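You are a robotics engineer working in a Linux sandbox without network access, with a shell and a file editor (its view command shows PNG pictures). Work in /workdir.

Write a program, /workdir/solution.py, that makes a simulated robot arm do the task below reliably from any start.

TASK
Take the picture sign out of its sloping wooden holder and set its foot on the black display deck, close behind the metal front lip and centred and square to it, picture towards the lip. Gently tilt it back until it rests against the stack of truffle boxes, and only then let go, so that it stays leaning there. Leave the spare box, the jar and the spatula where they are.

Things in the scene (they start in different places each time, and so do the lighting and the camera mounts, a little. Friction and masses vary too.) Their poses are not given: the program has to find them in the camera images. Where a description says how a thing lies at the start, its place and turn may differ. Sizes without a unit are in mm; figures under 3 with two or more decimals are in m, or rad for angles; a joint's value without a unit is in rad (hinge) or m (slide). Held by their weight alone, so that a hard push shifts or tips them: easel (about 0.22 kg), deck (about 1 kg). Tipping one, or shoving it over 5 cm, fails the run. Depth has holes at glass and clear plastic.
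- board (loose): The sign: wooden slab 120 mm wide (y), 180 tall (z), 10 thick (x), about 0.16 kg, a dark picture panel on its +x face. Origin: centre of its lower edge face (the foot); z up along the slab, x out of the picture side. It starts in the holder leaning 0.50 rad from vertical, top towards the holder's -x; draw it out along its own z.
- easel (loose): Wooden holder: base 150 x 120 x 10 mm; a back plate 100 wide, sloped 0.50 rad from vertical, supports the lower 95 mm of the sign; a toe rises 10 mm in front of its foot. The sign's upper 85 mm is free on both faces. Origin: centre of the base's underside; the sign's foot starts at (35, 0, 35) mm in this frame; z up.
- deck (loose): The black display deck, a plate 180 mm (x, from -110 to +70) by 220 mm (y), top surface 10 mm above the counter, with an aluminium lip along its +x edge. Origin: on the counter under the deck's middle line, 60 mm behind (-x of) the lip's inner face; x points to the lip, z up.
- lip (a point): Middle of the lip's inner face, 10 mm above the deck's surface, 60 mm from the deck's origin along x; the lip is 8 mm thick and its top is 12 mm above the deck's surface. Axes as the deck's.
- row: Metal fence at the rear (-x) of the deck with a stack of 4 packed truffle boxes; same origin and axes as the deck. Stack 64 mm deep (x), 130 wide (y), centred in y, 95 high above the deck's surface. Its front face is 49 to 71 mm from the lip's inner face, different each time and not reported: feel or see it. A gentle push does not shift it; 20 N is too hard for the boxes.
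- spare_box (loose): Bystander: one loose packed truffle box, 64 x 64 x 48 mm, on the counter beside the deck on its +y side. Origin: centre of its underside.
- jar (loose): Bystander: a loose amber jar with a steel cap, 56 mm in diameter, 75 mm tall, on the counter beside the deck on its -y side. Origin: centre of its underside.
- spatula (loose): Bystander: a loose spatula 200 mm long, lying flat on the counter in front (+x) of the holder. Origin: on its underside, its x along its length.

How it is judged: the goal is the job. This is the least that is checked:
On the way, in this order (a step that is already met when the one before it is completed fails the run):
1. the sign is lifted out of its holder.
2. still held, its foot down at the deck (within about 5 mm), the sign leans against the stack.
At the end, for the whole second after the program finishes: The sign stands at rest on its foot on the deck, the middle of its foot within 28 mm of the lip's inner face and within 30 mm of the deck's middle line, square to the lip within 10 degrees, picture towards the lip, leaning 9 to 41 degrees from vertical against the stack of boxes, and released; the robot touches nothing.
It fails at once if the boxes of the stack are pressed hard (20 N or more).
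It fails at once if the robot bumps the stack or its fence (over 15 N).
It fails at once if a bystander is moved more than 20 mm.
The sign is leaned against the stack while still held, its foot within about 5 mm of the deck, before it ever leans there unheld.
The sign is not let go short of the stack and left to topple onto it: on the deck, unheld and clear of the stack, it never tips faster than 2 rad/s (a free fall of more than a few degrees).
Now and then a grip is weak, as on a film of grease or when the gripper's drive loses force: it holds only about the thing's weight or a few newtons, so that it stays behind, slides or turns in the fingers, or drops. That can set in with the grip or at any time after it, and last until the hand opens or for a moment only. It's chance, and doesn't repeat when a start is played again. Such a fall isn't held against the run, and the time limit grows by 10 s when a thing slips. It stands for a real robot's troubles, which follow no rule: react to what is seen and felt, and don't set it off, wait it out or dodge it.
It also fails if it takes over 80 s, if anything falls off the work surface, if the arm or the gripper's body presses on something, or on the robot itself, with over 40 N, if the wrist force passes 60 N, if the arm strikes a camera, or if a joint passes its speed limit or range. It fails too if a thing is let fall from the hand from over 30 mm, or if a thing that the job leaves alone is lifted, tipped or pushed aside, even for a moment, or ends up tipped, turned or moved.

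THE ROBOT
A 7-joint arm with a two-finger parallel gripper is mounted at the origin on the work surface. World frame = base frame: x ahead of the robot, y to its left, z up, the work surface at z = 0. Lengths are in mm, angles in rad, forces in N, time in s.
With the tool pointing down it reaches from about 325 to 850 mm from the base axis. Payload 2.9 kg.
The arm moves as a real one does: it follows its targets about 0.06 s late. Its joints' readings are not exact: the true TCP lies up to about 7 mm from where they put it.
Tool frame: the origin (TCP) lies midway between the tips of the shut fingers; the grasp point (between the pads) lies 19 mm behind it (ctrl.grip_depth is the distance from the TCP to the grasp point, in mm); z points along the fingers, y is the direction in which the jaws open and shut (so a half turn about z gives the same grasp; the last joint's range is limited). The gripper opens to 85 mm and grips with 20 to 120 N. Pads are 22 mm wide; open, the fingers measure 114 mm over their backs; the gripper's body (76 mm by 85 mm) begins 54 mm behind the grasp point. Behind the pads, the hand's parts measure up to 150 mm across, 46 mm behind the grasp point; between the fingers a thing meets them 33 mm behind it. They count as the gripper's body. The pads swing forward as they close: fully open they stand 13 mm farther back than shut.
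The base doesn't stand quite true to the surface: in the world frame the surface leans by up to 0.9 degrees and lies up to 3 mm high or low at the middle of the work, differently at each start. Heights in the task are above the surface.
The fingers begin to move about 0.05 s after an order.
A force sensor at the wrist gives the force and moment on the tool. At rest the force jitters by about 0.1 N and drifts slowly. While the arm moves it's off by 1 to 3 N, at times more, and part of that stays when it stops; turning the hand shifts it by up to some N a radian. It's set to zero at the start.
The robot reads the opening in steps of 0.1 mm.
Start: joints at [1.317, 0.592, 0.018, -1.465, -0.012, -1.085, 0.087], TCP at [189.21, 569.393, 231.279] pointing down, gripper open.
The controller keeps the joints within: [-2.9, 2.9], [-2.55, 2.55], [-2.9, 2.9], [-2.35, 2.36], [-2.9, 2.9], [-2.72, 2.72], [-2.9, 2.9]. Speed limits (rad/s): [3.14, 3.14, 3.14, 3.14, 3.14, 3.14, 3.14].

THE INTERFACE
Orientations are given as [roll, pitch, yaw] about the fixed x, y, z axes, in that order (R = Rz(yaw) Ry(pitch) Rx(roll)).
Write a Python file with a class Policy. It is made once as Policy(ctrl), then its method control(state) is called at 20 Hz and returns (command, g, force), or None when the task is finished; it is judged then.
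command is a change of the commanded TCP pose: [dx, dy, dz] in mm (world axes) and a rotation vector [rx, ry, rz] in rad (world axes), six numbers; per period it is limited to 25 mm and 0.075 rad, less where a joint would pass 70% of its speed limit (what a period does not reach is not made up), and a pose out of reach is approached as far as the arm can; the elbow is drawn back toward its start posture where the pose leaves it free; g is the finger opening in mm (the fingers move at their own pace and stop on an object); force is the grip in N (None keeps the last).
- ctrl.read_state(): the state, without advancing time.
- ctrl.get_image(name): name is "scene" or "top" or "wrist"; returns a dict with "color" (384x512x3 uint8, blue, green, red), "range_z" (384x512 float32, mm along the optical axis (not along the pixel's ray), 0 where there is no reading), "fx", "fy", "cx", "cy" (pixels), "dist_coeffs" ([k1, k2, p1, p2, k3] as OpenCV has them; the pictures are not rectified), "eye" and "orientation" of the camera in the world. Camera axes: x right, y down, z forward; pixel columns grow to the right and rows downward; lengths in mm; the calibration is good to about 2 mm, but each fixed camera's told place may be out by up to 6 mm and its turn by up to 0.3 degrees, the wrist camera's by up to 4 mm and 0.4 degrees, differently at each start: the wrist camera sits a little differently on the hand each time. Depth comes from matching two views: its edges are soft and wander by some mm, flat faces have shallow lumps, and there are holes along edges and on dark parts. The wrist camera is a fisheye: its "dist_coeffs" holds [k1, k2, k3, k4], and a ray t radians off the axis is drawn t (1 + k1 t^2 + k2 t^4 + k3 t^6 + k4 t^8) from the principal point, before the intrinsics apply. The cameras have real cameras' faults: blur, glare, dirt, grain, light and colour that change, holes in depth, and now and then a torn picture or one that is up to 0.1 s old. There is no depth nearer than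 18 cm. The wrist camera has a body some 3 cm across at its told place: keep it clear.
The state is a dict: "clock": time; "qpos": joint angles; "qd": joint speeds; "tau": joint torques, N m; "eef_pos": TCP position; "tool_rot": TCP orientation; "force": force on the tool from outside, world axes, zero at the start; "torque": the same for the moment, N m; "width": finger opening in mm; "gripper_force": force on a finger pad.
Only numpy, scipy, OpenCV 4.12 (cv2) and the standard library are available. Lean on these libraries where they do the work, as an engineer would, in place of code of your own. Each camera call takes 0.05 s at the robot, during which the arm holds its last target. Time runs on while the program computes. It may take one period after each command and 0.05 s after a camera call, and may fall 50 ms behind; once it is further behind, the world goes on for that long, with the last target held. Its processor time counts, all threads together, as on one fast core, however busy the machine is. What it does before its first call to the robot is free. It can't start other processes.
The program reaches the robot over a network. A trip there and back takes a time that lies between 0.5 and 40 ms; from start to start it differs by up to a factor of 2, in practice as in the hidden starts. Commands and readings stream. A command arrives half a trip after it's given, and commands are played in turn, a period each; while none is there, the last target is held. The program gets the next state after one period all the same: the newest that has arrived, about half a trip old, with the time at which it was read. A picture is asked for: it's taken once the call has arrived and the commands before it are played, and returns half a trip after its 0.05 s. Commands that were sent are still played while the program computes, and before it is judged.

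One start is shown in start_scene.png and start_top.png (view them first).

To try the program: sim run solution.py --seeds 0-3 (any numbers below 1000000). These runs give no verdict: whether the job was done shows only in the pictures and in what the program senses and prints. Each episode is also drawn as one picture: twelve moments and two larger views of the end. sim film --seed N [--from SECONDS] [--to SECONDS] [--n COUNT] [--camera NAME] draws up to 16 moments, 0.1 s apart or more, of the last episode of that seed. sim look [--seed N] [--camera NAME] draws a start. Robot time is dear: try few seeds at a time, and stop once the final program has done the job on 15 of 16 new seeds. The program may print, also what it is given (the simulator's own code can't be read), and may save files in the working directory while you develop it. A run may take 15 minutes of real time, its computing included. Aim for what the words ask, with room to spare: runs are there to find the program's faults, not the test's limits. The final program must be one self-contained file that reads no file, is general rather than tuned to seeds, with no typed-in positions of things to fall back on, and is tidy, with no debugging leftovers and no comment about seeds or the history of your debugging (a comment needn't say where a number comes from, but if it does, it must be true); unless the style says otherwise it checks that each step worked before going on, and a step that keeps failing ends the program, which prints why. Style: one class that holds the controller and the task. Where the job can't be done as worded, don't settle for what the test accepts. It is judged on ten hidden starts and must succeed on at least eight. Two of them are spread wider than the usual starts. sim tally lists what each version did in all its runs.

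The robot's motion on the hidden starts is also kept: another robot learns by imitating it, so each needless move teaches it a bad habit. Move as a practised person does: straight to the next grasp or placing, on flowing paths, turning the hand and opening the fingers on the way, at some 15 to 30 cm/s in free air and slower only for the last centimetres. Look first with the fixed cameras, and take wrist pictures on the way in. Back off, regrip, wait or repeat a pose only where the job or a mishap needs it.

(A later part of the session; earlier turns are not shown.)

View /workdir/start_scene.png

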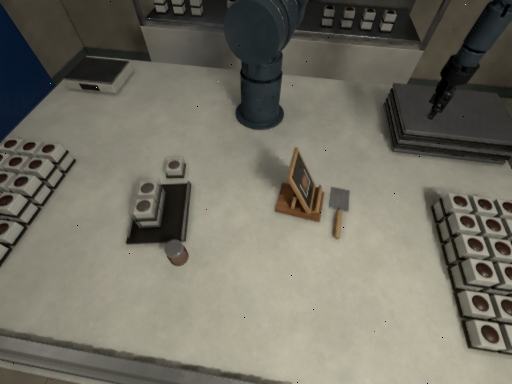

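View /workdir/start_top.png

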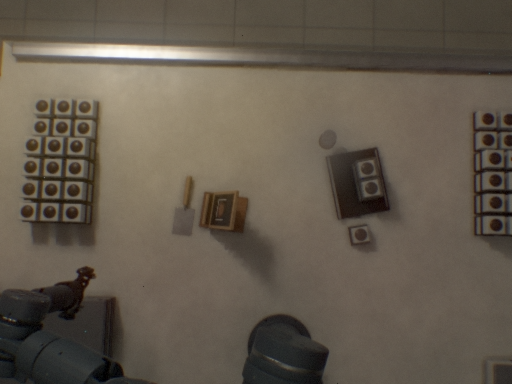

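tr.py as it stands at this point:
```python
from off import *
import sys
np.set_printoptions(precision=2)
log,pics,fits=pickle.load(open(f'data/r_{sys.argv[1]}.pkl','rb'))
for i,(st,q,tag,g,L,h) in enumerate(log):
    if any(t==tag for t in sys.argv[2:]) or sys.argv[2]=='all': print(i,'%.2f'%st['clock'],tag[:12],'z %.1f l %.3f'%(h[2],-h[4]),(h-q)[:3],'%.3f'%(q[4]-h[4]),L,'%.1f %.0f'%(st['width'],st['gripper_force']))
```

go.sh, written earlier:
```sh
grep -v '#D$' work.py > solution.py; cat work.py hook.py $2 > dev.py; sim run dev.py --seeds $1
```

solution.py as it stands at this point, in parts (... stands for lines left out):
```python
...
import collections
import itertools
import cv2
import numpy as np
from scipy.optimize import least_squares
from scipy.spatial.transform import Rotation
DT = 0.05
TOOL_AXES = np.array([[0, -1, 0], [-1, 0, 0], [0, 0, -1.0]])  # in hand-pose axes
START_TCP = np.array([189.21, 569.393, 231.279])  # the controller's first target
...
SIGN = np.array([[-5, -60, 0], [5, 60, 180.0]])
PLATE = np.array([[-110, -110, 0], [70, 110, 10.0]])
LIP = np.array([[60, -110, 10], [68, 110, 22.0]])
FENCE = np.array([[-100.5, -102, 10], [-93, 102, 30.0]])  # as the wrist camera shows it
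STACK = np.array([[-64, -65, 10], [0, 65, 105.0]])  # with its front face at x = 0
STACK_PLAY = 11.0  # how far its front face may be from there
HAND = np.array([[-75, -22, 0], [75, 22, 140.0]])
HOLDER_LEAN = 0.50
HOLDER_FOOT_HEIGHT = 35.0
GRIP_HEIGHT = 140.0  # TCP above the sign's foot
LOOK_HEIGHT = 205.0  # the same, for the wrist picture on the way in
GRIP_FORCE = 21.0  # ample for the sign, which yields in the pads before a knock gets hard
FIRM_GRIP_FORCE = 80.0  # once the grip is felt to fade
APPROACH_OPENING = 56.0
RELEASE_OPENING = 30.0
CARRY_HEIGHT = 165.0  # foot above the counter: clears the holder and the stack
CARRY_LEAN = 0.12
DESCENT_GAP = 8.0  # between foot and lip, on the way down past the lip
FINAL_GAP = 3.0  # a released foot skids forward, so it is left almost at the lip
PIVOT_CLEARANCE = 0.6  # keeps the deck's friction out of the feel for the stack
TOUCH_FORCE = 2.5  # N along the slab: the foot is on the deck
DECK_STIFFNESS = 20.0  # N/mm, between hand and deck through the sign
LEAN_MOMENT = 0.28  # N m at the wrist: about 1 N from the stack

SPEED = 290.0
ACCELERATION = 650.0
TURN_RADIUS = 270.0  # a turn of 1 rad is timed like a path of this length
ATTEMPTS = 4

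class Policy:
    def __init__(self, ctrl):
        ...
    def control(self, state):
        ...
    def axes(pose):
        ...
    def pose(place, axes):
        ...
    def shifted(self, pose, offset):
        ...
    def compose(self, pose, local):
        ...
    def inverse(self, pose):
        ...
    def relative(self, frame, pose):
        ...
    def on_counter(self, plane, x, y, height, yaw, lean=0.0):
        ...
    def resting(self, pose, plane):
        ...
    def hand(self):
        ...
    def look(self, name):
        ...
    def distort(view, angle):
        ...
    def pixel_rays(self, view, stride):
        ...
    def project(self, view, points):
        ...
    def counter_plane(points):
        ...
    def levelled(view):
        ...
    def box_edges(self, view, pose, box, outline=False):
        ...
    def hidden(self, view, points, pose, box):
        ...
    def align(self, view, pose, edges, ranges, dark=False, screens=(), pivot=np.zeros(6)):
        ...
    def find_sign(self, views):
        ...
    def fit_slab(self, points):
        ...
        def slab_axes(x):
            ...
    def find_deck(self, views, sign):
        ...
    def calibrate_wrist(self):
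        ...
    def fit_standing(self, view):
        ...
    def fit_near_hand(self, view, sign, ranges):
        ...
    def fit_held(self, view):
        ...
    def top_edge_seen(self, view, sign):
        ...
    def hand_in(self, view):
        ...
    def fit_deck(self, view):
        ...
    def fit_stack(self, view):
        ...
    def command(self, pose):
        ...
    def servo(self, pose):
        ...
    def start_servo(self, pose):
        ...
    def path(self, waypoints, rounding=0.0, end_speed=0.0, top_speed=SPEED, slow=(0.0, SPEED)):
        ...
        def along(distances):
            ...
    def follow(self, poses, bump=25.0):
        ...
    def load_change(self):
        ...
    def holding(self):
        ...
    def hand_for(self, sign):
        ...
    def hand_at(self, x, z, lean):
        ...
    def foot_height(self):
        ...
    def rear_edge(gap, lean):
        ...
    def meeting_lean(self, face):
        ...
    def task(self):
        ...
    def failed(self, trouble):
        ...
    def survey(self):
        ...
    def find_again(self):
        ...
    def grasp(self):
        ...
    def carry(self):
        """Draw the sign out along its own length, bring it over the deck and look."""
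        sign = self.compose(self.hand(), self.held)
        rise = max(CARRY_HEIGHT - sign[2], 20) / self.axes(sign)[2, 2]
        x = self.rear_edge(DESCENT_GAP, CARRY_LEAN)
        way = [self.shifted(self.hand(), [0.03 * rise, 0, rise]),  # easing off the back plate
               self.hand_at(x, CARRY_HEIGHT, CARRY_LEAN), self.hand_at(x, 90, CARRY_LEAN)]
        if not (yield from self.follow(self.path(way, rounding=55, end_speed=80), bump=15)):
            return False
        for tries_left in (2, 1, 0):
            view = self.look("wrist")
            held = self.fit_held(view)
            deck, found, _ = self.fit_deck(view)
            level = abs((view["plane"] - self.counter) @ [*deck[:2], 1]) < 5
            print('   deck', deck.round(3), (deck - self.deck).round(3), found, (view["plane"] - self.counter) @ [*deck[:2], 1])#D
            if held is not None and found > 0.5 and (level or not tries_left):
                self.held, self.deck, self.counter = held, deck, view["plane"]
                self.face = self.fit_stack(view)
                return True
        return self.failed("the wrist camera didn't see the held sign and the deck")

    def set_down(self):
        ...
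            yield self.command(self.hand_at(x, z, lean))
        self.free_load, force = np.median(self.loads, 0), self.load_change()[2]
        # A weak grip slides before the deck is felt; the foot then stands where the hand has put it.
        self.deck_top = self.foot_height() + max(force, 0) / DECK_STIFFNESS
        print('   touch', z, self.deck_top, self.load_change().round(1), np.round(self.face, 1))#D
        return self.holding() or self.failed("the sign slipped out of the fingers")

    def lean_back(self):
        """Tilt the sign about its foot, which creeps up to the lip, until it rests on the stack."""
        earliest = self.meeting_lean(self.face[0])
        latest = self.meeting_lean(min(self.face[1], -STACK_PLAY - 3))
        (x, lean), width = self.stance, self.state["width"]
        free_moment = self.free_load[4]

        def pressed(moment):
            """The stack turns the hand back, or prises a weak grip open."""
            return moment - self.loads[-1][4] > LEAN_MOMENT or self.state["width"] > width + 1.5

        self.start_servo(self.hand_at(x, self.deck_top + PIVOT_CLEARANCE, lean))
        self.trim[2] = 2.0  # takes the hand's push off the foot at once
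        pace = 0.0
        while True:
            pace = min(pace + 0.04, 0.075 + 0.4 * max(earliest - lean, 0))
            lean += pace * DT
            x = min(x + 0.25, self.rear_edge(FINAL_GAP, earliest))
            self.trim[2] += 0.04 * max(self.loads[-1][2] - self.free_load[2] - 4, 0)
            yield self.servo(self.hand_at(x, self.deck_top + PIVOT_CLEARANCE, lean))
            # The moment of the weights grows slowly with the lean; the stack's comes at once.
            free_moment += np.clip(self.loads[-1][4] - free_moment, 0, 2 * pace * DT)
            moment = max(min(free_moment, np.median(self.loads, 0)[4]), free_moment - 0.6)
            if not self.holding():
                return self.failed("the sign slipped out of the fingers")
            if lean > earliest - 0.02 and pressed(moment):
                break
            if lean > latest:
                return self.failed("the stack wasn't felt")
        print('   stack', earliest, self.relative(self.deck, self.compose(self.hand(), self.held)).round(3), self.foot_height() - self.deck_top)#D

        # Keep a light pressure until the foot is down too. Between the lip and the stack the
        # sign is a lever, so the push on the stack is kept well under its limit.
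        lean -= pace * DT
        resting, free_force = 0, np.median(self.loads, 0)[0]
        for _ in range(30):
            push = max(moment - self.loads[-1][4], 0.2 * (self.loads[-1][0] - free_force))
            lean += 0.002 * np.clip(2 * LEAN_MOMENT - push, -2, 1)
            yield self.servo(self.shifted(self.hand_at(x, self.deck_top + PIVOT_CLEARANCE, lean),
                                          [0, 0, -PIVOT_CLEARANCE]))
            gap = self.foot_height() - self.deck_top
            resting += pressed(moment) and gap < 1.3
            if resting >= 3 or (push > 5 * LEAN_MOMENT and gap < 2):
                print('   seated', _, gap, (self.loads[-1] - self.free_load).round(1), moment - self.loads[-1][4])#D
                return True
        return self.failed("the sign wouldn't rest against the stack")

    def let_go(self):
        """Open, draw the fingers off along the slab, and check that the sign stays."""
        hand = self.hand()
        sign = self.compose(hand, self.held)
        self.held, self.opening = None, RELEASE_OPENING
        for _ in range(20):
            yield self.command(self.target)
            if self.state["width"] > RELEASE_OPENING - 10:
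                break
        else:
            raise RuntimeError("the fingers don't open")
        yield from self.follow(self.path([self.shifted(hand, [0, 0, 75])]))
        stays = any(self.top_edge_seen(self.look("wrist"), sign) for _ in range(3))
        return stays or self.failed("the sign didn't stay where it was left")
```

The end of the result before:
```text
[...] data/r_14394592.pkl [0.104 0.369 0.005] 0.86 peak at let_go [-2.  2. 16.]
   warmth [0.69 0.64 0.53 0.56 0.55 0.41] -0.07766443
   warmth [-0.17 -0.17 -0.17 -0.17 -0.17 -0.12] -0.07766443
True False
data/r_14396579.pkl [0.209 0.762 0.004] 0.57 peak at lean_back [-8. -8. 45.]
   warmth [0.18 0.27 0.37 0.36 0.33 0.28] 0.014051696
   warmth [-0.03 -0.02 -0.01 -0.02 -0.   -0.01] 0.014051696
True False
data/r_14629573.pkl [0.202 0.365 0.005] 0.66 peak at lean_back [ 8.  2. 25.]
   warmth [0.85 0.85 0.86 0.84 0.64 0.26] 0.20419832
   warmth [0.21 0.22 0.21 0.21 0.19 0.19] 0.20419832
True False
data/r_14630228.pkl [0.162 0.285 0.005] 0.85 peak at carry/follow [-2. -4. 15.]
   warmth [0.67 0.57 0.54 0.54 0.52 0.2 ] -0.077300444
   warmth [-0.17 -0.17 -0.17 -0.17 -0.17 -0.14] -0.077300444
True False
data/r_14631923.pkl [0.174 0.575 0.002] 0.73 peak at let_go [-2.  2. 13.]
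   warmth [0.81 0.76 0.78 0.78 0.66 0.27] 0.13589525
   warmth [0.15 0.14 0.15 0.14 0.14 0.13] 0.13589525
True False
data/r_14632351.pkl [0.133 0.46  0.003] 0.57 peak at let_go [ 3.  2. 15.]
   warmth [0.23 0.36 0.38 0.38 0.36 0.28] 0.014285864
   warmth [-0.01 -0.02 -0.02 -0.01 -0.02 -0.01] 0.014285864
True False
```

```bash
cd /workdir; python3 tr.py 14629573 set_down lean_back | head -28; bash go.sh 10-15
```

```text
143 7.46 set_down z 144.4 l 0.090 [1.31 2.19 2.29] 0.000 [-1.63 -2.96 -1.58 -0.13  0.18 -0.07] 9.8 20
144 7.51 set_down z 143.1 l 0.090 [1.49 2.48 1.36] 0.000 [-0.49 -3.21 -1.59 -0.2   0.14 -0.08] 9.8 20
145 7.56 set_down z 142.1 l 0.090 [1.1  2.19 0.65] 0.000 [-1.   -2.86 -1.78 -0.17  0.18 -0.07] 9.8 20
146 7.61 set_down z 141.7 l 0.090 [0.68 1.68 0.62] 0.000 [-1.54 -2.76 -1.89 -0.13  0.2  -0.08] 9.8 20
147 7.66 set_down z 141.6 l 0.090 [0.64 1.13 0.9 ] -0.000 [-1.18 -2.75 -1.48 -0.17  0.2  -0.07] 9.8 20
148 7.71 set_down z 141.2 l 0.090 [0.55 0.74 0.85] -0.000 [-1.68 -2.85 -1.71 -0.16  0.21 -0.06] 9.8 20
149 7.76 set_down z 140.7 l 0.090 [0.35 0.55 0.71] -0.000 [-1.   -2.79 -1.98 -0.14  0.2  -0.07] 9.8 20
150 7.81 lean_back z 140.5 l 0.090 [ 0.42  0.62 -3.45] -0.002 [-0.5  -2.71  1.91 -0.17  0.05 -0.06] 9.8 21
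151 7.86 lean_back z 140.4 l 0.090 [ 0.55  0.79 -3.66] -0.006 [-0.05 -2.16  3.55 -0.05 -0.13 -0.05] 9.8 21
152 7.91 lean_back z 140.4 l 0.091 [ 0.87  1.09 -4.09] -0.013 [ 0.65 -1.21  9.01  0.36 -0.41 -0.04] 9.8 22
153 7.96 lean_back z 140.3 l 0.093 [ 1.03  0.99 -4.76] -0.020 [ 2.94  0.87 14.61  0.68 -1.05  0.03] 9.8 24
154 8.01 lean_back z 140.2 l 0.098 [ 0.72  0.3  -5.72] -0.026 [ 5.08 -2.31 20.31  0.06 -1.65 -0.09] 9.8 29
155 8.06 lean_back z 140.0 l 0.104 [ 0.03 -0.62 -6.87] -0.028 [ 5.83 -7.73 24.55 -1.2  -2.   -0.19] 9.8 33
156 8.11 lean_back z 140.0 l 0.114 [-0.87 -0.74 -7.55] -0.027 [ 3.58 -8.13 17.53 -1.34 -1.39 -0.14] 9.8 27
157 8.16 lean_back z 140.0 l 0.124 [-2.62 -0.77 -7.73] -0.025 [-0.16 -5.91  6.67 -1.02 -0.23 -0.07] 9.8 22
158 8.21 lean_back z 140.0 l 0.132 [-4.68 -0.65 -7.73] -0.024 [-1.21 -3.17  1.55 -0.55  0.2  -0.06] 9.8 21
159 8.26 lean_back z 140.1 l 0.141 [-5.61 -0.31 -7.63] -0.023 [-1.32 -3.09 -0.35 -0.28  0.4  -0.08] 9.8 21
160 8.31 lean_back z 140.3 l 0.151 [-5.72  1.37 -7.32] -0.018 [-1.13 -2.52 -2.08 -0.1   0.26 -0.07] 9.8 21
161 8.36 lean_back z 141.0 l 0.161 [-4.83  2.48 -6.02] -0.015 [-0.63 -3.29 -1.94 -0.16  0.24 -0.08] 9.8 20
162 8.41 lean_back z 142.4 l 0.167 [-2.96  1.95 -3.75] -0.015 [-0.96 -2.89 -2.71 -0.17  0.27 -0.08] 9.8 20
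163 8.46 lean_back z 143.6 l 0.173 [-1.01  0.61 -1.8 ] -0.016 [-1.19 -3.21 -1.9  -0.18  0.32 -0.07] 9.8 20
164 8.51 lean_back z 144.1 l 0.179 [ 0.26 -0.09 -0.74] -0.017 [-1.74 -3.11 -1.3  -0.22  0.34 -0.07] 9.8 20
165 8.56 lean_back z 144.2 l 0.187 [ 0.29  0.32 -0.09] -0.015 [-0.69 -3.25 -2.15 -0.18  0.32 -0.07] 9.8 20
166 8.61 lean_back z 144.4 l 0.194 [-0.06  0.98  0.64] -0.014 [-0.99 -2.74 -1.38 -0.13  0.33 -0.06] 9.8 20
167 8.66 lean_back z 144.7 l 0.200 [-0.06  1.16  1.42] -0.014 [-1.37 -2.43 -1.8  -0.11  0.34 -0.06] 9.8 20
168 8.71 lean_back z 145.0 l 0.206 [0.61 0.69 2.35] -0.014 [-1.96 -3.72 -1.49 -0.15  0.36 -0.07] 9.8 20
169 8.76 lean_back z 145.6 l 0.211 [ 1.61 -0.01  3.45] -0.015 [-1.76 -3.54 -1.07 -0.14  0.38 -0.05] 9.8 21
170 8.81 lean_back z 146.1 l 0.217 [ 2.35 -0.45  4.53] -0.016 [-1.41 -2.95 -1.3  -0.16  0.39 -0.06] 9.8 21
seed 10: ran (14.86 s)
  peaks (forces smoothed over 0.04 s; joint_speed as a share of its limit): {'wrist_N': 16.17, 'joint_speed': 0.37}
  printed:
       sign [ 488.161 -195.361   33.665    1.737   -0.504    0.005] [-0.559 -0.671  4.502 -0.009  0.006 -0.005] 0.6788990825688074
       grip [  -1.562    0.362 -138.316   -0.001    0.001   -0.003] [-0.   0.7 -1.4  0.1  0.1 -0. ]
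       bias [ 0.     1.489 -3.754 -0.     0.    -0.   ] 0.268894
       held change [-0.     0.793 -0.352  0.     0.     0.011] 0.65 0.3769399 0.65 0.37713206
       deck [524.68  108.041   0.584   1.259  -0.006   0.003] [ 2.844  9.246  4.305  0.037 -0.002 -0.01 ] 0.9423076923076923 0.9490070777264015
       touch 11.100000000000001 11.963869179637395 [ 0.1 -0.6  2.7  0.  -0.   0. ] [14.8  4.8]
       stack 0.33262152517935245 [52.813 -0.498 15.423  0.001 -0.401 -0.002] 1.5061599092653584
       seated 9 -0.5902569997233993 [ 8.8  3.6 17.2  0.9 -1.2 -0. ] 1.5502477487533728
       warmth [0.6  0.67 0.66 0.64 0.62 0.4 ] 0.095270164
    Done: the sign leans against the stack.
    data/r_14743769.pkl
seed 11: ran (14.22 s)
  peaks (forces smoothed over 0.04 s; joint_speed as a share of its limit): {'wrist_N': 11.44, 'joint_speed': 0.39}
  printed:
       sign [439.111 -70.423  29.51    1.255  -0.487  -0.012] [ 3.445  5.256  0.423  0.038  0.008 -0.008] 0.7692307692307693
       grip [  -0.137   -1.812 -137.806    0.003    0.002   -0.006] [ 3.7  0.4  3.6  0.1 -1.2  0.1]
       bias [ 0.    -0.756 -0.996  0.     0.     0.   ] 0.24839617
       held change [-0.     0.593 -0.377 -0.     0.     0.004] 0.7540983606557377 0.31780547 0.7704918032786885 0.3171985
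       deck [388.566 318.625  -5.447   1.184   0.003  -0.013] [ 6.647  4.86   2.662 -0.034 -0.001 -0.009] 0.9318181818181818 5.825200480123762
       held change [-0.     0.593 -0.377 -0.     0.     0.004] 0.7704918032786885 0.32142007 0.7540983606557377 0.32091933
       deck [388.102 318.812  -5.474   1.188   0.003  -0.013] [ 6.184  5.047  2.636 -0.03  -0.001 -0.009] 0.9302325581395349 5.804775326760597
       held change [ 0.     0.591 -0.752  0.     0.     0.004] 0.7540983606557377 0.32044837 0.7868852459016393 0.31980094
       deck [388.102 318.812  -5.481   1.188   0.003  -0.013] [ 6.184  5.047  2.629 -0.03  -0.001 -0.009] 0.9302325581395349 5.798106383029969
       touch 10.050000000000002 10.27684604689053 [ 0.6  0.3  7.4  0.2  0.1 -0. ] [ 8.6 -1.4]
       stack 0.39143288057909736 [52.602 -0.146 13.144 -0.    -0.433 -0.   ] 0.7670994552214587
       seated 2 1.016266672968614 [ 3.8 -0.4 -1.2 -0.  -0.6 -0. ] 0.979529249706413
       warmth [0.74 0.75 0.75 0.61 0.21 0.14] 0.12911189
    Done: the sign leans against the stack.
    data/r_14743460.pkl
seed 12: ran (12.77 s)
  peaks (forces smoothed over 0.04 s; joint_speed as a share of its limit): {'wrist_N': 20.14, 'joint_speed': 0.19}
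  printed:
       sign [553.622 392.705  35.178   1.251  -0.5    -0.02 ] [-2.328  4.442  4.776  0.02  -0.003 -0.003] 0.6078431372549019
       grip [   2.596   -0.903 -137.512    0.002   -0.004   -0.002] [ 4.4  0.7  1.9  0.2 -0.7  0. ]
       bias [ 0.     0.372 -1.251  0.     0.    -0.   ] 0.20574032
       held change [0.    0.603 1.875 0.    0.    0.004] 0.6440677966101694 0.34067205 0.6440677966101694 0.3404506
       deck [ 456.31  -176.011    2.625    1.28     0.004   -0.017] [-0.356 -9.867  4.66   0.049  0.001 -0.003] 0.9320388349514563 1.2527500553810633
       touch 9.350000000000003 10.20600907684054 [-0.   0.   3.6 -0.  -0.1  0. ] [14.4  4.4]
       stack 0.33625360937141296 [52.479  0.088 12.816  0.    -0.401  0.   ] 0.6587071863556613
       seated 3 0.5581040719587129 [ 1.7 -0.9  0.9 -0.2 -0.2  0.1] 0.5692061384978873
       warmth [0.63 0.63 0.63 0.63 0.56 0.28] 0.03000103
    Done: the sign leans against the stack.
    data/r_14740954.pkl
seed 13: ran (12.76 s)
  peaks (forces smoothed over 0.04 s; joint_speed as a share of its limit): {'wrist_N': 20.23, 'joint_speed': 0.21}
  printed:
       sign [495.84  310.582  37.822   1.157  -0.497  -0.   ] [ 0.122 -0.479  0.813  0.015  0.004 -0.008] 0.5980392156862745
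       grip [  -0.558   -0.958 -138.28     0.003   -0.      -0.003] [ 7.   1.4  6.6  0.4 -1.9  0.1]
       bias [ 0.     1.736 -5.504  0.     0.     0.   ] 0.2103475
       held change [-0.     2.28   2.262  0.     0.     0.011] 0.6842105263157895 0.34022376 0.6842105263157895 0.33981353
       deck [ 393.942 -243.302    2.247    1.344    0.006    0.   ] [ 4.585  2.178  1.496 -0.007  0.008 -0.006] 0.9333333333333333 -1.885831687677578
       touch 10.400000000000002 10.97934443877977 [ 1.   1.   4.8  0.  -0.4  0. ] [15.7  5.7]
       stack 0.3235051186591094 [52.506  0.079 13.536 -0.    -0.384  0.   ] 0.6818383044609977
       seated 3 0.6992637779452711 [ 1.3 -1.1  1.7 -0.2 -0.3  0.1] 0.6737436597143313
       warmth [0.72 0.71 0.74 0.74 0.68 0.25] 0.054114092
    Done: the sign leans against the stack.
    data/r_14741436.pkl
seed 14: ran (12.66 s)
  peaks (forces smoothed over 0.04 s; joint_speed as a share of its limit): {'wrist_N': 17.68, 'joint_speed': 0.23}
  printed:
       sign [502.241 333.762  34.07    1.673  -0.494  -0.017] [-1.871 -0.593 -2.458  0.065  0.002 -0.009] 0.7115384615384616
       grip [   0.444   -0.407 -138.746    0.003   -0.      -0.002] [ 5.9  1.3  6.8  0.2 -1.5  0. ]
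       bias [ 0.    -0.003 -1.25  -0.     0.    -0.   ] 0.18992855
       held change [-0.     0.499 -0.376 -0.     0.    -0.   ] 0.7241379310344828 0.32518718 0.7586206896551724 0.32504973
       deck [ 452.043 -109.915    1.379    1.754    0.009   -0.012] [11.937 -4.307 -1.5   -0.064  0.003 -0.007] 0.9339622641509434 1.3233842603577655
       touch 8.650000000000004 10.108899647214452 [ 1.5 -0.3 10.8  0.3 -0.5 -0. ] [ 5.4 -4.6]
       stack 0.42074535015002346 [52.905  0.103 13.186  0.001 -0.478  0.   ] 0.7756690940343027
       seated 3 0.6510263620182908 [ 2.1 -0.7  0.5 -0.2 -0.1  0.2] 0.4267106571307333
       warmth [0.54 0.64 0.66 0.67 0.65 0.45] 0.0689056
    Done: the sign leans against the stack.
    data/r_14758030.pkl
seed 15: ran (15.12 s)
  peaks (forces smoothed over 0.04 s; joint_speed as a share of its limit): {'wrist_N': 6.08, 'joint_speed': 0.34}
  printed:
       sign [ 524.974 -201.758   33.502    1.402   -0.509    0.   ] [ 0.995  0.005  7.574  0.023  0.006 -0.002] 0.8679245283018868
       grip [   1.546   -0.346 -139.568    0.003   -0.001   -0.   ] [-2.   0.7 -1.2 -0.2  0.6 -0. ]
       bias [ 0.  -1.5 -1.   0.   0.  -0. ] 0.23901778
       held change [-0.    -1.189 -4.12  -0.    -0.    -0.008] 0.6229508196721312 0.28594854 0.6229508196721312 0.29182196
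       deck [467.882 196.338   4.435   1.184  -0.017   0.   ] [ 5.056  2.935  7.772  0.015 -0.003 -0.004] 0.9423076923076923 2.6426218465004236
       touch 10.050000000000002 10.490630997225916 [ 0.3 -0.2  3.7 -0.  -0.  -0. ] [14.6  4.6]
       stack 0.33443861137563247 [53.082 -0.045 13.534  0.002 -0.415 -0.001] 1.0292696231041578
       seated 1 1.0998973013190714 [ 0.3 -2.8  6.6 -0.5  1.   0.3] -0.42804252050880964
       warmth [0.58 0.5  0.49 0.49 0.47 0.25] -0.011673216
    Done: the sign leans against the stack.
    data/r_14762567.pkl
seed 10 drawn, picture: /workdir/pics/film_29_10.png
seed 11 drawn, picture: /workdir/pics/film_29_11.png
seed 12 drawn, picture: /workdir/pics/film_29_12.png
seed 13 drawn, picture: /workdir/pics/film_29_13.png
seed 14 drawn, picture: /workdir/pics/film_29_14.png
seed 15 drawn, picture: /workdir/pics/film_29_15.png
6 run
```

```bash
cd /workdir; python3 tr.py 14762567 lean_back let_go | tail -32; python3 tr.py 14743769 lean_back let_go | tail -26; sim film --seed 15 --from 11.5 --to 15 --n 12 --camera scene; sim tally
```

View /workdir/pics/film_29_15.png

```text
223 11.46 lean_back z 150.1 l 0.328 [0.46 0.99 0.41] -0.008 [-3.04 -1.82 -0.71  0.03  0.58 -0.04] 9.8 21
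224 11.51 lean_back z 150.0 l 0.332 [0.45 0.95 0.38] -0.008 [-2.77 -1.88 -0.21  0.02  0.59 -0.04] 9.8 21
225 11.56 lean_back z 149.8 l 0.336 [0.44 0.93 0.37] -0.008 [-2.28 -1.37 -0.85  0.03  0.61 -0.04] 9.8 21
226 11.61 lean_back z 149.6 l 0.340 [0.43 0.9  0.37] -0.008 [-2.18 -1.65 -0.61  0.01  0.63 -0.02] 9.8 21
227 11.66 lean_back z 149.4 l 0.344 [0.42 0.88 0.37] -0.008 [-3.19 -1.3  -0.53  0.01  0.65 -0.03] 9.8 21
228 11.71 lean_back z 149.3 l 0.348 [0.41 0.86 0.36] -0.008 [-2.82 -1.31 -1.11  0.03  0.67 -0.03] 9.8 21
229 11.76 lean_back z 149.1 l 0.352 [0.4  0.84 0.36] -0.008 [-2.8  -1.82 -0.45  0.04  0.69 -0.03] 9.8 21
230 11.81 lean_back z 148.9 l 0.356 [0.4  0.83 0.36] -0.008 [-3.32 -1.75 -0.97  0.04  0.72 -0.02] 9.8 21
231 11.86 lean_back z 148.8 l 0.359 [0.41 0.85 0.36] -0.008 [-2.95 -1.43 -0.79  0.03  0.74 -0.01] 9.8 21
232 11.91 lean_back z 148.6 l 0.363 [0.4  0.85 0.36] -0.008 [-3.24 -1.2  -0.6   0.03  0.77 -0.01] 9.8 21
233 11.96 lean_back z 148.4 l 0.367 [0.4  0.86 0.36] -0.008 [-3.3  -1.06 -0.55  0.02  0.79 -0.02] 9.8 21
234 12.01 lean_back z 148.2 l 0.370 [0.4  0.85 0.36] -0.008 [-3.37 -1.29 -0.55  0.01  0.81 -0.02] 9.8 21
235 12.06 lean_back z 148.1 l 0.374 [0.39 0.85 0.36] -0.008 [-3.04 -1.28 -0.64  0.02  0.83 -0.01] 9.8 21
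236 12.11 lean_back z 147.9 l 0.378 [0.38 0.84 0.36] -0.008 [-3.57 -1.02 -0.39  0.01  0.84 -0.  ] 9.8 21
237 12.16 lean_back z 147.7 l 0.382 [0.39 0.83 0.37] -0.008 [-3.61 -1.55 -0.81  0.03  0.87 -0.01] 9.8 21
238 12.21 lean_back z 147.5 l 0.385 [0.39 0.83 0.38] -0.008 [-3.8  -1.74 -0.12  0.02  0.9   0.  ] 9.8 21
239 12.26 lean_back z 147.4 l 0.389 [0.39 0.83 0.38] -0.008 [-3.31 -1.52 -0.69  0.04  0.92  0.  ] 9.8 21
240 12.31 lean_back z 147.2 l 0.393 [0.4  0.82 0.38] -0.008 [-3.8  -1.15 -0.15  0.04  0.96  0.  ] 9.8 21
241 12.36 lean_back z 147.0 l 0.397 [0.39 0.81 0.38] -0.008 [-3.36 -1.21 -0.46  0.04  0.98  0.02] 9.8 21
242 12.41 lean_back z 146.8 l 0.400 [0.4  0.81 0.38] -0.008 [-3.52 -1.94 -0.1   0.05  1.01  0.02] 9.8 21
243 12.46 lean_back z 146.6 l 0.404 [0.41 0.8  0.39] -0.008 [-3.45 -1.19 -0.7   0.04  1.03  0.01] 9.8 21
244 12.51 lean_back z 146.4 l 0.408 [0.41 0.79 0.39] -0.008 [-4.12 -1.17 -0.44  0.04  1.04  0.  ] 9.8 21
245 12.56 lean_back z 146.2 l 0.412 [0.41 0.79 0.4 ] -0.008 [-3.41 -1.65 -0.1   0.05  1.07  0.  ] 9.8 21
246 12.61 lean_back z 146.1 l 0.415 [0.43 0.8  0.41] -0.008 [-3.7  -1.11 -0.58  0.05  1.03  0.05] 9.8 21
247 12.66 lean_back z 145.9 l 0.419 [0.52 0.98 0.5 ] -0.007 [-2.72 -1.46 -0.33  0.07  0.96  0.13] 9.8 21
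248 12.71 lean_back z 145.8 l 0.423 [0.62 1.21 0.61] -0.007 [-2.3  -1.56 -0.12  0.12  0.84  0.2 ] 9.8 22
249 12.76 lean_back z 145.7 l 0.427 [0.74 1.51 0.78] -0.007 [-0.67 -1.07  0.58  0.17  0.59  0.28] 9.8 24
250 12.81 lean_back z 145.6 l 0.431 [0.48 0.81 1.16] 0.002 [ 1.73 -0.51  1.15  0.23  0.3   0.3 ] 9.8 26
251 12.86 lean_back z 145.6 l 0.435 [ 0.42 -0.09  1.12] 0.010 [ 5.66  0.48  3.02  0.33 -0.4   0.31] 9.8 28
252 12.91 let_go z 145.6 l 0.434 [ 0.69 -0.36  1.11] 0.010 [-1.69 -4.29  5.11 -0.45  1.05  0.27] 9.8 27
253 12.96 let_go z 145.5 l 0.431 [-0.11  0.12  1.03] 0.007 [-1.51 -5.86  1.79 -0.97  0.88  0.3 ] 9.8 26
254 13.01 let_go z 145.2 l 0.428 [-2.03  0.56  0.73] 0.004 [-1.45 -0.64  0.85  0.07  0.35 -0.06] 15.7 0
224 11.51 lean_back z 144.8 l 0.358 [0.35 0.97 0.36] -0.008 [ 1.6  -1.45 -1.72  0.02  0.52 -0.01] 9.8 21
225 11.56 lean_back z 144.6 l 0.362 [0.35 0.94 0.36] -0.008 [ 1.36 -1.14 -1.83  0.02  0.53 -0.01] 9.8 21
226 11.61 lean_back z 144.4 l 0.365 [0.35 0.9  0.36] -0.008 [ 1.58 -1.78 -1.52  0.02  0.53 -0.01] 9.8 21
227 11.66 lean_back z 144.3 l 0.369 [0.35 0.89 0.37] -0.008 [ 1.52 -1.28 -2.02  0.02  0.54 -0.03] 9.8 21
228 11.71 lean_back z 144.1 l 0.373 [0.36 0.89 0.39] -0.008 [ 1.26 -1.03 -1.74  0.02  0.54 -0.02] 9.8 21
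229 11.76 lean_back z 144.0 l 0.377 [0.38 0.91 0.44] -0.008 [ 1.3  -1.08 -1.69  0.02  0.54 -0.01] 9.8 21
230 11.81 lean_back z 143.8 l 0.380 [0.42 0.91 0.52] -0.008 [ 1.25 -1.04 -1.84  0.01  0.55 -0.01] 9.8 21
231 11.86 lean_back z 143.7 l 0.384 [0.46 0.89 0.62] -0.007 [ 1.45 -1.08 -1.15  0.02  0.55 -0.01] 9.8 21
232 11.91 lean_back z 143.6 l 0.388 [0.52 0.87 0.75] -0.007 [ 1.34 -0.95 -1.63  0.01  0.56 -0.01] 9.8 21
233 11.96 lean_back z 143.5 l 0.392 [0.58 0.85 0.92] -0.007 [ 1.27 -1.58 -1.97  0.01  0.55 -0.01] 9.8 21
234 12.01 lean_back z 143.4 l 0.395 [0.67 0.85 1.11] -0.007 [ 1.68 -1.65 -2.15  0.02  0.57 -0.02] 9.8 21
235 12.06 lean_back z 143.4 l 0.399 [0.8  0.96 1.37] -0.007 [ 2.13 -1.2  -2.09  0.05  0.4   0.02] 9.8 21
236 12.11 lean_back z 143.3 l 0.403 [1.01 1.28 1.71] -0.007 [ 2.81 -1.25 -1.91  0.07  0.27  0.05] 9.8 21
237 12.16 lean_back z 143.3 l 0.407 [0.88 0.44 2.26] 0.001 [ 3.59 -1.57 -1.92  0.11  0.05  0.07] 9.8 21
238 12.21 lean_back z 143.3 l 0.411 [ 0.8  -0.38  2.42] 0.008 [ 6.01 -0.78 -1.9   0.25 -0.75  0.17] 9.8 21
239 12.26 lean_back z 143.2 l 0.410 [ 1.12 -0.93  2.64] 0.008 [ 1.1  -2.92 -1.44 -0.14  0.55  0.02] 9.8 21
240 12.31 lean_back z 143.3 l 0.410 [0.59 0.66 2.97] 0.007 [-1.02 -1.47 -0.85 -0.03  0.97  0.05] 9.8 21
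241 12.36 lean_back z 143.1 l 0.409 [0.22 2.49 3.13] 0.004 [-1.45 -2.32 -0.24 -0.1   1.68  0.1 ] 9.8 22
242 12.41 lean_back z 143.2 l 0.409 [0.04 2.17 3.54] 0.002 [ 0.05 -0.71 -0.65  0.2   1.03  0.07] 9.8 21
243 12.46 lean_back z 143.0 l 0.409 [0.52 1.4  3.63] -0.001 [ 0.48 -1.56 -0.55 -0.04  0.64 -0.  ] 9.8 21
244 12.51 lean_back z 142.2 l 0.408 [-0.26  2.53  2.71] -0.003 [ 0.87 -0.65 -0.84  0.05  0.57 -0.03] 9.8 21
245 12.56 lean_back z 141.2 l 0.409 [-1.04  3.2   1.2 ] -0.004 [ 3.72  0.54  9.28  0.08  0.06 -0.18] 9.8 23
246 12.61 lean_back z 141.0 l 0.411 [-0.91  3.03  0.9 ] -0.000 [ 7.28  1.41 12.69  0.55 -0.48 -0.14] 9.8 24
247 12.66 let_go z 141.0 l 0.413 [-0.88  2.92  0.83] 0.001 [10.03  2.71 15.35  0.88 -1.   -0.02] 9.8 24
248 12.71 let_go z 141.0 l 0.412 [-0.91  2.9   0.85] 0.001 [10.69  1.21  9.17  0.63 -1.1  -0.02] 9.8 23
249 12.76 let_go z 140.3 l 0.411 [-1.31  1.55  0.18] -0.000 [ 2.71 -0.72  0.23  0.09  0.39 -0.01] 15.7 0
picture: /workdir/pics/part_0_15.png
version 1, cap.py: 8 runs, on seeds 0-7; peak wrist force 0 N, highest fall 0 mm, largest shift of a thing to be left alone 0 mm
version 2, ex.py: 3 runs, on seeds 0-2; peak wrist force 19 N, highest fall 0 mm, largest shift of a thing to be left alone 0 mm
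version 3, dev.py: 4 runs, on seeds 0-3; peak wrist force 18 N, highest fall 0 mm, largest shift of a thing to be left alone 0 mm
version 4, dev.py: 4 runs, on seeds 4-7; peak wrist force 53 N, highest fall 1 mm, largest shift of a thing to be left alone 0 mm
version 5, dev.py: 4 runs, on seeds 4-7; peak wrist force 23 N, highest fall 0 mm, largest shift of a thing to be left alone 0 mm
version 6, dev.py: 6 runs, on seeds 10-15; peak wrist force 20 N, highest fall 0 mm, largest shift of a thing to be left alone 0 mm
The program as it stands hasn't run.
```

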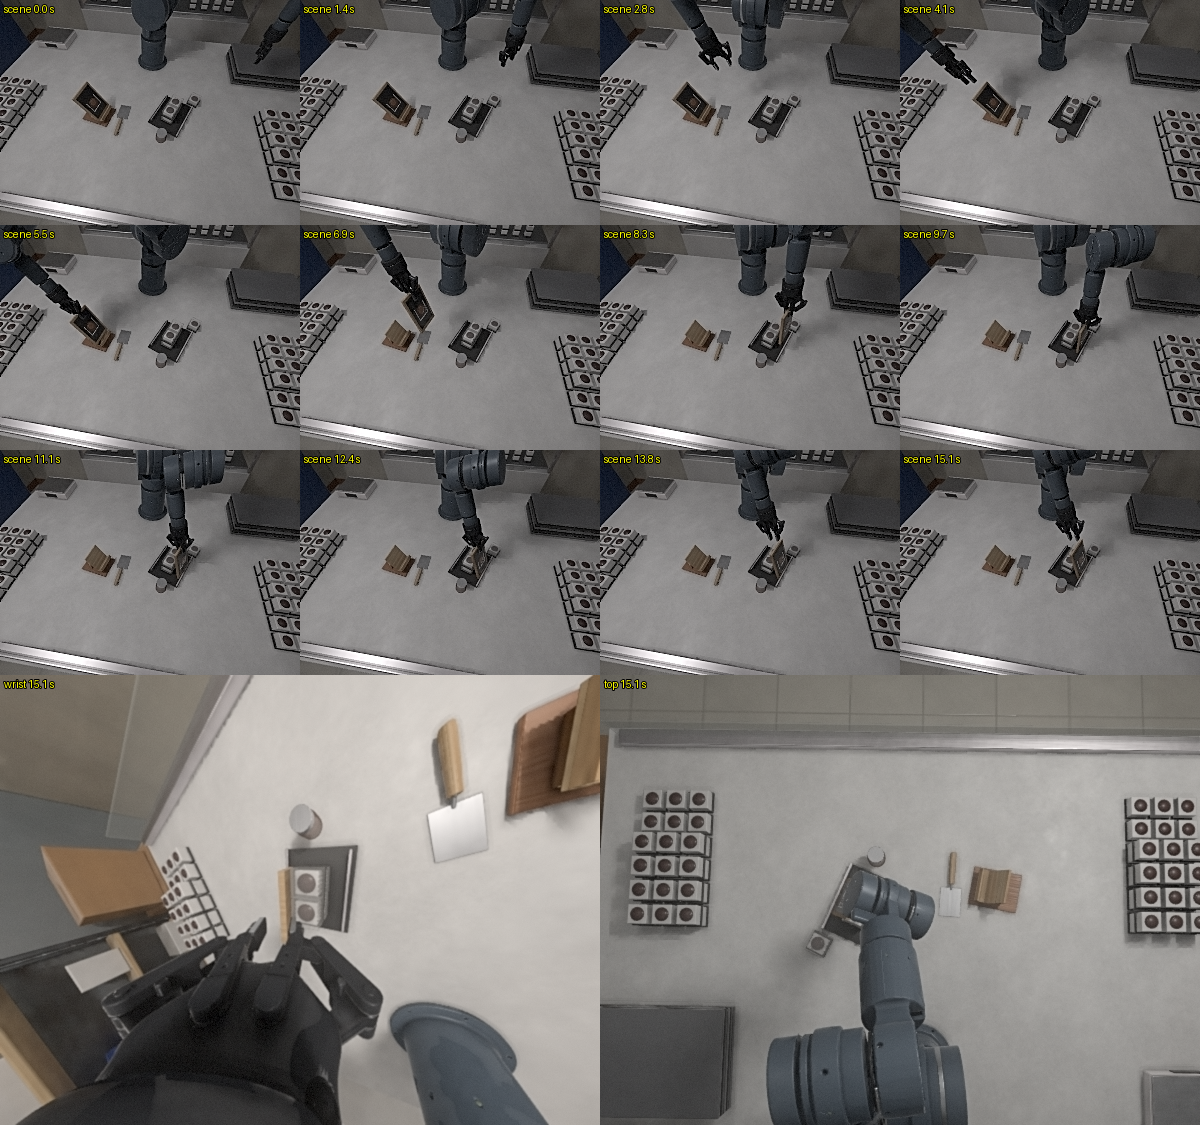

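```bash
cd /workdir; python3 - <<'E'
s=open('work.py').read()
def rep(a,b):
    global s
    assert s.count(a)==1,(a,s.count(a)); s=s.replace(a,b)
def cut(a,b,new):
    global s
    i=s.index(a);j=s.index(b,i) if b else len(s); s=s[:i]+new+s[j:]
rep("LEAN_MOMENT = 0.28  # N m at the wrist: about 1 N from the stack","LEAN_MOMENT = 0.35  # N m at the wrist: about 1.5 N from the stack\nFIRM_MOMENT = 1.2  # no more than this is wanted")
rep("@ [*deck[:2], 1]) < 5","@ [*deck[:2], 1]) < 8")
cut("    def lean_back(","    def let_go",'''    def lean_back(self):
        """Tilt the sign about its foot, which creeps up to the lip, until the stack is felt."""
        earliest = self.meeting_lean(self.face[0])
        latest = self.meeting_lean(min(self.face[1], -STACK_PLAY - 3))
        (x, lean), pace, width = self.stance, 0.0, self.state["width"]
        last_x = self.rear_edge(FINAL_GAP, earliest)
        self.start_servo(self.hand_at(x, self.deck_top + PIVOT_CLEARANCE, lean))
        self.trim[2] = 3.2  # frees the joints, so that the hand stops pushing the foot down
        while lean < latest:
            pace = min(pace + 0.025, 0.075 + 0.4 * max(earliest - lean, 0))
            lean += pace * DT
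            x = min(x + 0.25, last_x)
            yield self.servo(self.hand_at(x, self.deck_top + PIVOT_CLEARANCE, lean))
            if not self.holding():
                return self.failed("the sign slipped out of the fingers")

            # The loads drift slowly as the hand turns; a contact's come at once. The deck pushes
            # along the slab, the lip turns the hand on, and the stack turns it back.
            self.free_load[2] += np.clip(self.loads[-1][2] - self.free_load[2], -0.04, 0.04)
            self.free_load[4] += np.clip(self.loads[-1][4] - self.free_load[4], 0, 2 * pace * DT)
            along = (self.loads[-1][2] + self.loads[-2][2]) / 2 - self.free_load[2]
            back = self.free_load[4] - self.loads[-1][4]
            on_deck = along > max(1.1, 2.5 * back)
            if on_deck:
                self.trim[2] += 0.04 * max(along - 4, 0)
                self.deck_top = max(self.deck_top, self.foot_height() - 0.2)
            elif back < -0.15 and x > last_x - 2:
                last_x = x - 0.12
            light = min(back, -self.load_change()[4]) > LEAN_MOMENT and not on_deck
            prised = self.state["width"] > width + 1.5  # a weak grip gives way instead
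            if lean > earliest and (light or prised or back > FIRM_MOMENT):
                break
            if lean > earliest - 0.12 and back > FIRM_MOMENT and not on_deck:
                break
        else:
            return self.failed("the stack wasn't felt")
        print('   stack', round(lean - earliest, 3), round(self.rear_edge(FINAL_GAP, earliest) - last_x, 1), self.relative(self.deck, self.compose(self.hand(), self.held)).round(3), self.foot_height() - self.deck_top)#D

        # Let it come to rest there, and see that the foot is down.
        for period in range(20):
            firm = self.free_load[4] - self.loads[-1][4] > FIRM_MOMENT
            if self.foot_height() - self.deck_top + SIGN[1, 0] * np.sin(lean) < 4.5:
                if period >= 3 or firm:
                    print('   seated', period, self.foot_height() - self.deck_top, (self.loads[-1] - self.free_load).round(1))#D
                    return True
                yield self.command(self.target)
            else:
                lean -= 0.002 * firm
                yield self.servo(self.hand_at(x, self.deck_top + PIVOT_CLEARANCE, lean))
        return self.failed("the foot wouldn't stay on the deck")

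''')
rep('''            yield self.command(self.target)
            if self.state["width"] > RELEASE''','''            yield self.command(hand)
            if self.state["width"] > RELEASE''')
open('work.py','w').write(s)
E
cat > fault.py <<'E'

# test only: open the fingers for a moment at a chosen point, to try the recovery
_Q=Policy
class Policy(_Q):
    fired=None
    def control(s,st):
        r=_Q.control(s,st)
        if r is None or s.held is None and s.fired is None: return r
        tag=s._log[-1][2]; mode=MODE
        if s.fired is None:
            foot=s.compose(s.hand(),s.held)[2]
            if (mode=='stay' and tag=='carry/follow') or (mode=='back' and tag=='carry/follow' and foot>60) or (mode=='slide' and tag=='carry/follow' and foot>150) or (mode=='deck' and tag=='set_down/follow' and foot<80):
                s.fired=len(s._log); print('FAULT',mode,st['clock'])
        if s.fired is not None and len(s._log)-s.fired<{'stay':7,'back':4,'slide':1,'deck':5}[mode]:
            return r[0],(10.6 if mode=='slide' else 12),r[2]
        return r
E
for m in stay:10 back:12 slide:13 deck:15; do (echo "MODE='${m%:*}'"; cat fault.py) > f_$$.py; bash go.sh ${m#*:} f_$$.py; done; rm f_$$.py
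```

```text
seed 10: ran (13.12 s, 0.05 s of it while the program computed)
  peaks (forces smoothed over 0.04 s; joint_speed as a share of its limit): {'wrist_N': 2.83, 'joint_speed': 0.37}
  printed:
       sign [ 488.161 -195.361   33.665    1.737   -0.504    0.005] [-0.559 -0.671  4.502 -0.009  0.006 -0.005] 0.6788990825688074
       grip [  -1.562    0.362 -138.316   -0.001    0.001   -0.003] [-0.   0.7 -1.4  0.1  0.1 -0. ]
       bias [ 0.     1.489 -3.754 -0.     0.    -0.   ] 0.268894
    FAULT stay 5.2083
       held change [ -0.    -65.38    5.257   0.      0.     -0.472] 0.13333333333333333 0.08059833 0.23333333333333334 0.122997716
       deck [525.159 107.895   0.575   1.259  -0.006   0.003] [ 3.322  9.1    4.296  0.037 -0.002 -0.01 ] 0.9423076923076923 0.9429156736669295
       held change [  0.    -67.508   7.204   0.      0.     -0.472] 0.1 0.06566011 0.26666666666666666 0.11932462
       deck [524.776 108.339   0.533   1.259  -0.006   0.003] [ 2.94   9.543  4.253  0.037 -0.002 -0.01 ] 0.9423076923076923 0.896820805146322
       held change [ -0.    -61.773   4.382   0.      0.     -0.457] 0.15 0.067019634 0.21666666666666667 0.115329
       deck [524.309 108.52    0.515   1.263  -0.006   0.003] [ 2.473  9.725  4.236  0.041 -0.002 -0.01 ] 0.9318181818181818 0.8763811672053718
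    At 8.0 s the wrist camera didn't see the held sign and the deck.
       held change [ -0.    -62.133   6.637   0.      0.     -0.45 ] 0.11666666666666667 0.063902 0.25 0.10769085
       deck [524.3   108.492   0.473   1.259  -0.006   0.003] [ 2.464  9.697  4.193  0.037 -0.002 -0.01 ] 0.9405940594059405 0.8341235198833237
       held change [ -0.     81.556 -22.143   0.     -0.      0.472] 0.11666666666666667 0.06523355 0.26666666666666666 0.1279719
       deck [524.776 108.339   0.493   1.259  -0.006   0.003] [ 2.94   9.543  4.213  0.037 -0.002 -0.009] 0.9302325581395349 0.8570591657911191
       held change [  0.     78.404 -23.663  -0.      0.      0.473] 0.11666666666666667 0.06296967 0.26666666666666666 0.13206206
       deck [524.777 108.342   0.456   1.263  -0.006   0.003] [ 2.941  9.547  4.176  0.041 -0.002 -0.01 ] 0.9204545454545454 0.819909000994169
    At 9.2 s the wrist camera didn't see the held sign and the deck.
       held change [ -0.    -61.324   4.164   0.      0.     -0.457] 0.11666666666666667 0.06606881 0.23333333333333334 0.110985436
       deck [524.3   108.492   0.497   1.263  -0.006   0.003] [ 2.464  9.697  4.218  0.041 -0.002 -0.01 ] 0.9405940594059405 0.858441206729647
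       held change [  0.     80.623 -22.507   0.      0.      0.473] 0.11666666666666667 0.066475764 0.26666666666666666 0.12708052
       deck [524.3   108.492   0.471   1.259  -0.006   0.003] [ 2.464  9.697  4.191  0.037 -0.002 -0.009] 0.9302325581395349 0.8317091271258745
       held change [  0.     79.778 -23.062  -0.      0.      0.472] 0.11666666666666667 0.06521155 0.26666666666666666 0.1316995
       deck [524.3   108.492   0.482   1.259  -0.006   0.003] [ 2.464  9.697  4.203  0.037 -0.002 -0.009] 0.9302325581395349 0.8434068536282648
    At 10.4 s the wrist camera didn't see the held sign and the deck.
       held change [ -0.     78.851 -23.44    0.      0.      0.473] 0.13333333333333333 0.06337058 0.25 0.122260734
       deck [524.204 108.194   0.486   1.259  -0.006   0.003] [ 2.368  9.399  4.206  0.037 -0.002 -0.009] 0.9405940594059405 0.8477112994131082
       held change [ -0.     77.023 -24.25    0.      0.      0.472] 0.11666666666666667 0.06438876 0.25 0.12768966
       deck [524.3   108.492   0.456   1.263  -0.006   0.003] [ 2.464  9.697  4.176  0.041 -0.002 -0.009] 0.9302325581395349 0.8172403296524338
       held change [ -0.     80.928 -22.003   0.      0.      0.472] 0.1 0.066114314 0.26666666666666666 0.13002141
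       deck [524.3   108.492   0.49    1.263  -0.006   0.003] [ 2.464  9.697  4.21   0.041 -0.002 -0.009] 0.9302325581395349 0.8506249598557758
    At 11.6 s the wrist camera didn't see the held sign and the deck.
    Stopped: 4 attempts failed; in the last, the wrist camera didn't see the held sign and the deck
    data/r_14908282.pkl
seed 10 drawn, picture: /workdir/pics/film_30_10.png
1 run
seed 12: ran (19.53 s)
  peaks (forces smoothed over 0.04 s; joint_speed as a share of its limit): {'wrist_N': 6.51, 'joint_speed': 0.58}
  printed:
       sign [553.622 392.705  35.178   1.251  -0.5    -0.02 ] [-2.328  4.442  4.776  0.02  -0.003 -0.003] 0.6078431372549019
       grip [   2.596   -0.903 -137.512    0.002   -0.004   -0.002] [ 4.4  0.7  1.9  0.2 -0.7  0. ]
       bias [ 0.     0.372 -1.251  0.     0.    -0.   ] 0.20574032
    FAULT back 3.8583
       held change [  0.     45.714 -27.697   0.      0.      0.345] 0.3559322033898305 0.14409061 0.423728813559322 0.17057195
       deck [ 456.31  -176.011    2.615    1.28     0.004   -0.017] [-0.356 -9.867  4.65   0.049  0.001 -0.003] 0.9320388349514563 1.24280783746504
       touch 5.850000000000007 6.220152884317358 [ 0.3  0.1 -0.2  0.   0.   0. ] [14.4  4.4]
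    At 13.7 s the stack wasn't felt.
       held change [ 0.    47.736 36.817 -0.     0.     0.405] 0.26666666666666666 0.10817428 0.3111111111111111 0.121210925
       deck [ 456.086 -176.597    3.28     1.295    0.006   -0.018] [-0.224 -0.586  0.665  0.015  0.002 -0.001] 1.0 0.6635932868494028
       held change [ 0.    45.661 42.528  0.     0.     0.397] 0.35555555555555557 0.11893451 0.3333333333333333 0.11570284
       deck [ 456.567 -176.733    3.297    1.295    0.006   -0.018] [ 0.257 -0.722  0.682  0.015  0.002 -0.001] 1.0 0.6717155214007751
       held change [-0.    44.465 40.439 -0.     0.     0.386] 0.35555555555555557 0.111649856 0.35555555555555557 0.11716072
       deck [ 456.171 -176.296    3.279    1.291    0.006   -0.018] [-0.139 -0.285  0.664  0.011  0.002 -0.001] 1.0 0.6635788037408002
    At 15.7 s the wrist camera didn't see the held sign and the deck.
       held change [-0.    33.607 29.46   0.     0.     0.293] 0.26666666666666666 0.09658615 0.24444444444444444 0.111659326
       deck [ 456.171 -176.296    3.267    1.291    0.005   -0.018] [-0.139 -0.285  0.651  0.011  0.001 -0.001] 1.0 0.651212754174844
       held change [-0.    46.205 45.566 -0.     0.     0.412] 0.3333333333333333 0.11303666 0.24444444444444444 0.122273
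       deck [ 456.737 -176.132    3.241    1.287    0.005   -0.018] [ 0.427 -0.121  0.625  0.007  0.001 -0.001] 1.0 0.6177211081650424
       held change [-0.    46.847 43.17   0.     0.     0.427] 0.24444444444444444 0.1096906 0.37777777777777777 0.1272243
       deck [ 456.652 -176.432    3.309    1.291    0.005   -0.018] [ 0.342 -0.421  0.694  0.011  0.001 -0.   ] 1.0 0.685182433034207
    At 16.9 s the wrist camera didn't see the held sign and the deck.
       held change [-0.    40.638 39.118  0.     0.     0.356] 0.24444444444444444 0.1156828 0.26666666666666666 0.12533222
       deck [ 456.652 -176.432    3.191    1.291    0.005   -0.018] [ 0.342 -0.421  0.575  0.011  0.001 -0.001] 1.0 0.5663893878975435
       held change [-0.    43.297 40.933  0.     0.     0.383] 0.3111111111111111 0.11394478 0.37777777777777777 0.12412094
       deck [ 456.171 -176.296    3.211    1.295    0.005   -0.018] [-0.139 -0.285  0.596  0.015  0.001 -0.001] 1.0 0.5952843247384467
       held change [-0.    42.135 35.558  0.     0.     0.371] 0.3333333333333333 0.11447021 0.3333333333333333 0.120256
       deck [ 456.645 -176.38     3.223    1.295    0.005   -0.018] [ 0.335 -0.369  0.608  0.015  0.001 -0.001] 1.0 0.5996164677358935
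    At 18.1 s the wrist camera didn't see the held sign and the deck.
    Stopped: 4 attempts failed; in the last, the wrist camera didn't see the held sign and the deck
    data/r_14933251.pkl
seed 12 drawn, picture: /workdir/pics/film_31_12.png
1 run
seed 13: ran (12.61 s)
  peaks (forces smoothed over 0.04 s; joint_speed as a share of its limit): {'wrist_N': 14.26, 'joint_speed': 0.21}
  printed:
       sign [495.84  310.582  37.822   1.157  -0.497  -0.   ] [ 0.122 -0.479  0.813  0.015  0.004 -0.008] 0.5980392156862745
       grip [  -0.558   -0.958 -138.28     0.003   -0.      -0.003] [ 7.   1.4  6.6  0.4 -1.9  0.1]
       bias [ 0.     1.736 -5.504  0.     0.     0.   ] 0.2103475
    FAULT slide 4.4083
       held change [ 0.     2.802 -1.107 -0.     0.     0.011] 0.6666666666666666 0.3105368 0.6666666666666666 0.31043527
       deck [ 393.942 -243.302    2.248    1.344    0.006    0.   ] [ 4.585  2.178  1.497 -0.007  0.008 -0.006] 0.9333333333333333 -1.8854086680007898
       touch 12.15 14.632966727760115 [ 2.2  5.  25.8  0.4 -0.3  0. ] [15.7  5.7]
       stack 0.073 0.0 [52.772  0.127 17.29  -0.    -0.395  0.   ] 0.7316891545903665
       seated 2 0.5507047310817228 [ 3.2 -0.7  1.4 -0.2 -1.3  0.1]
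       warmth [0.7  0.72 0.74 0.73 0.43 0.09] 0.053577073
    Done: the sign leans against the stack.
    data/r_14949133.pkl
seed 13 drawn, picture: /workdir/pics/film_32_13.png
1 run
seed 15: ran (17.42 s)
  peaks (forces smoothed over 0.04 s; joint_speed as a share of its limit): {'wrist_N': 20.75, 'joint_speed': 0.34}
  printed:
       sign [ 524.974 -201.758   33.502    1.402   -0.509    0.   ] [ 0.995  0.005  7.574  0.023  0.006 -0.002] 0.8679245283018868
       grip [   1.546   -0.346 -139.568    0.003   -0.001   -0.   ] [-2.   0.7 -1.2 -0.2  0.6 -0. ]
       bias [ 0.  -1.5 -1.   0.   0.  -0. ] 0.23901778
       held change [ 0.     2.379 -5.983 -0.     0.     0.015] 0.6229508196721312 0.26596838 0.639344262295082 0.2911575
       deck [467.882 196.338   4.439   1.184  -0.017   0.   ] [ 5.056  2.935  7.777  0.015 -0.003 -0.004] 0.9423076923076923 2.6467717518277674
    FAULT deck 8.6083
    At 9.0 s the hand bumped into something.
       held change [ -0.     14.753 -39.378  -0.      0.      0.022] 0.4098360655737705 0.14772043 0.4918032786885246 0.19464885
       deck [467.419 196.527   4.37    1.187  -0.017   0.001] [-0.463  0.189 -0.069  0.004 -0.     0.   ] 0.9423076923076923 -0.0690694962470787
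       touch 5.850000000000007 5.887596908579992 [-0.   0.2 -0.2  0.   0.   0. ] [14.2  4.2]
       stack 0.058 0.0 [52.603 -0.046  8.577  0.    -0.394 -0.   ] 0.7687955733274912
       seated 3 0.9388414798598532 [ 1.7 -0.1 -0.4 -0.1 -0.4  0.1]
       warmth [0.56 0.49 0.48 0.48 0.43 0.2 ] -0.0058479607
    Done: the sign leans against the stack.
    data/r_14973307.pkl
seed 15 drawn, picture: /workdir/pics/film_33_15.png
1 run
```

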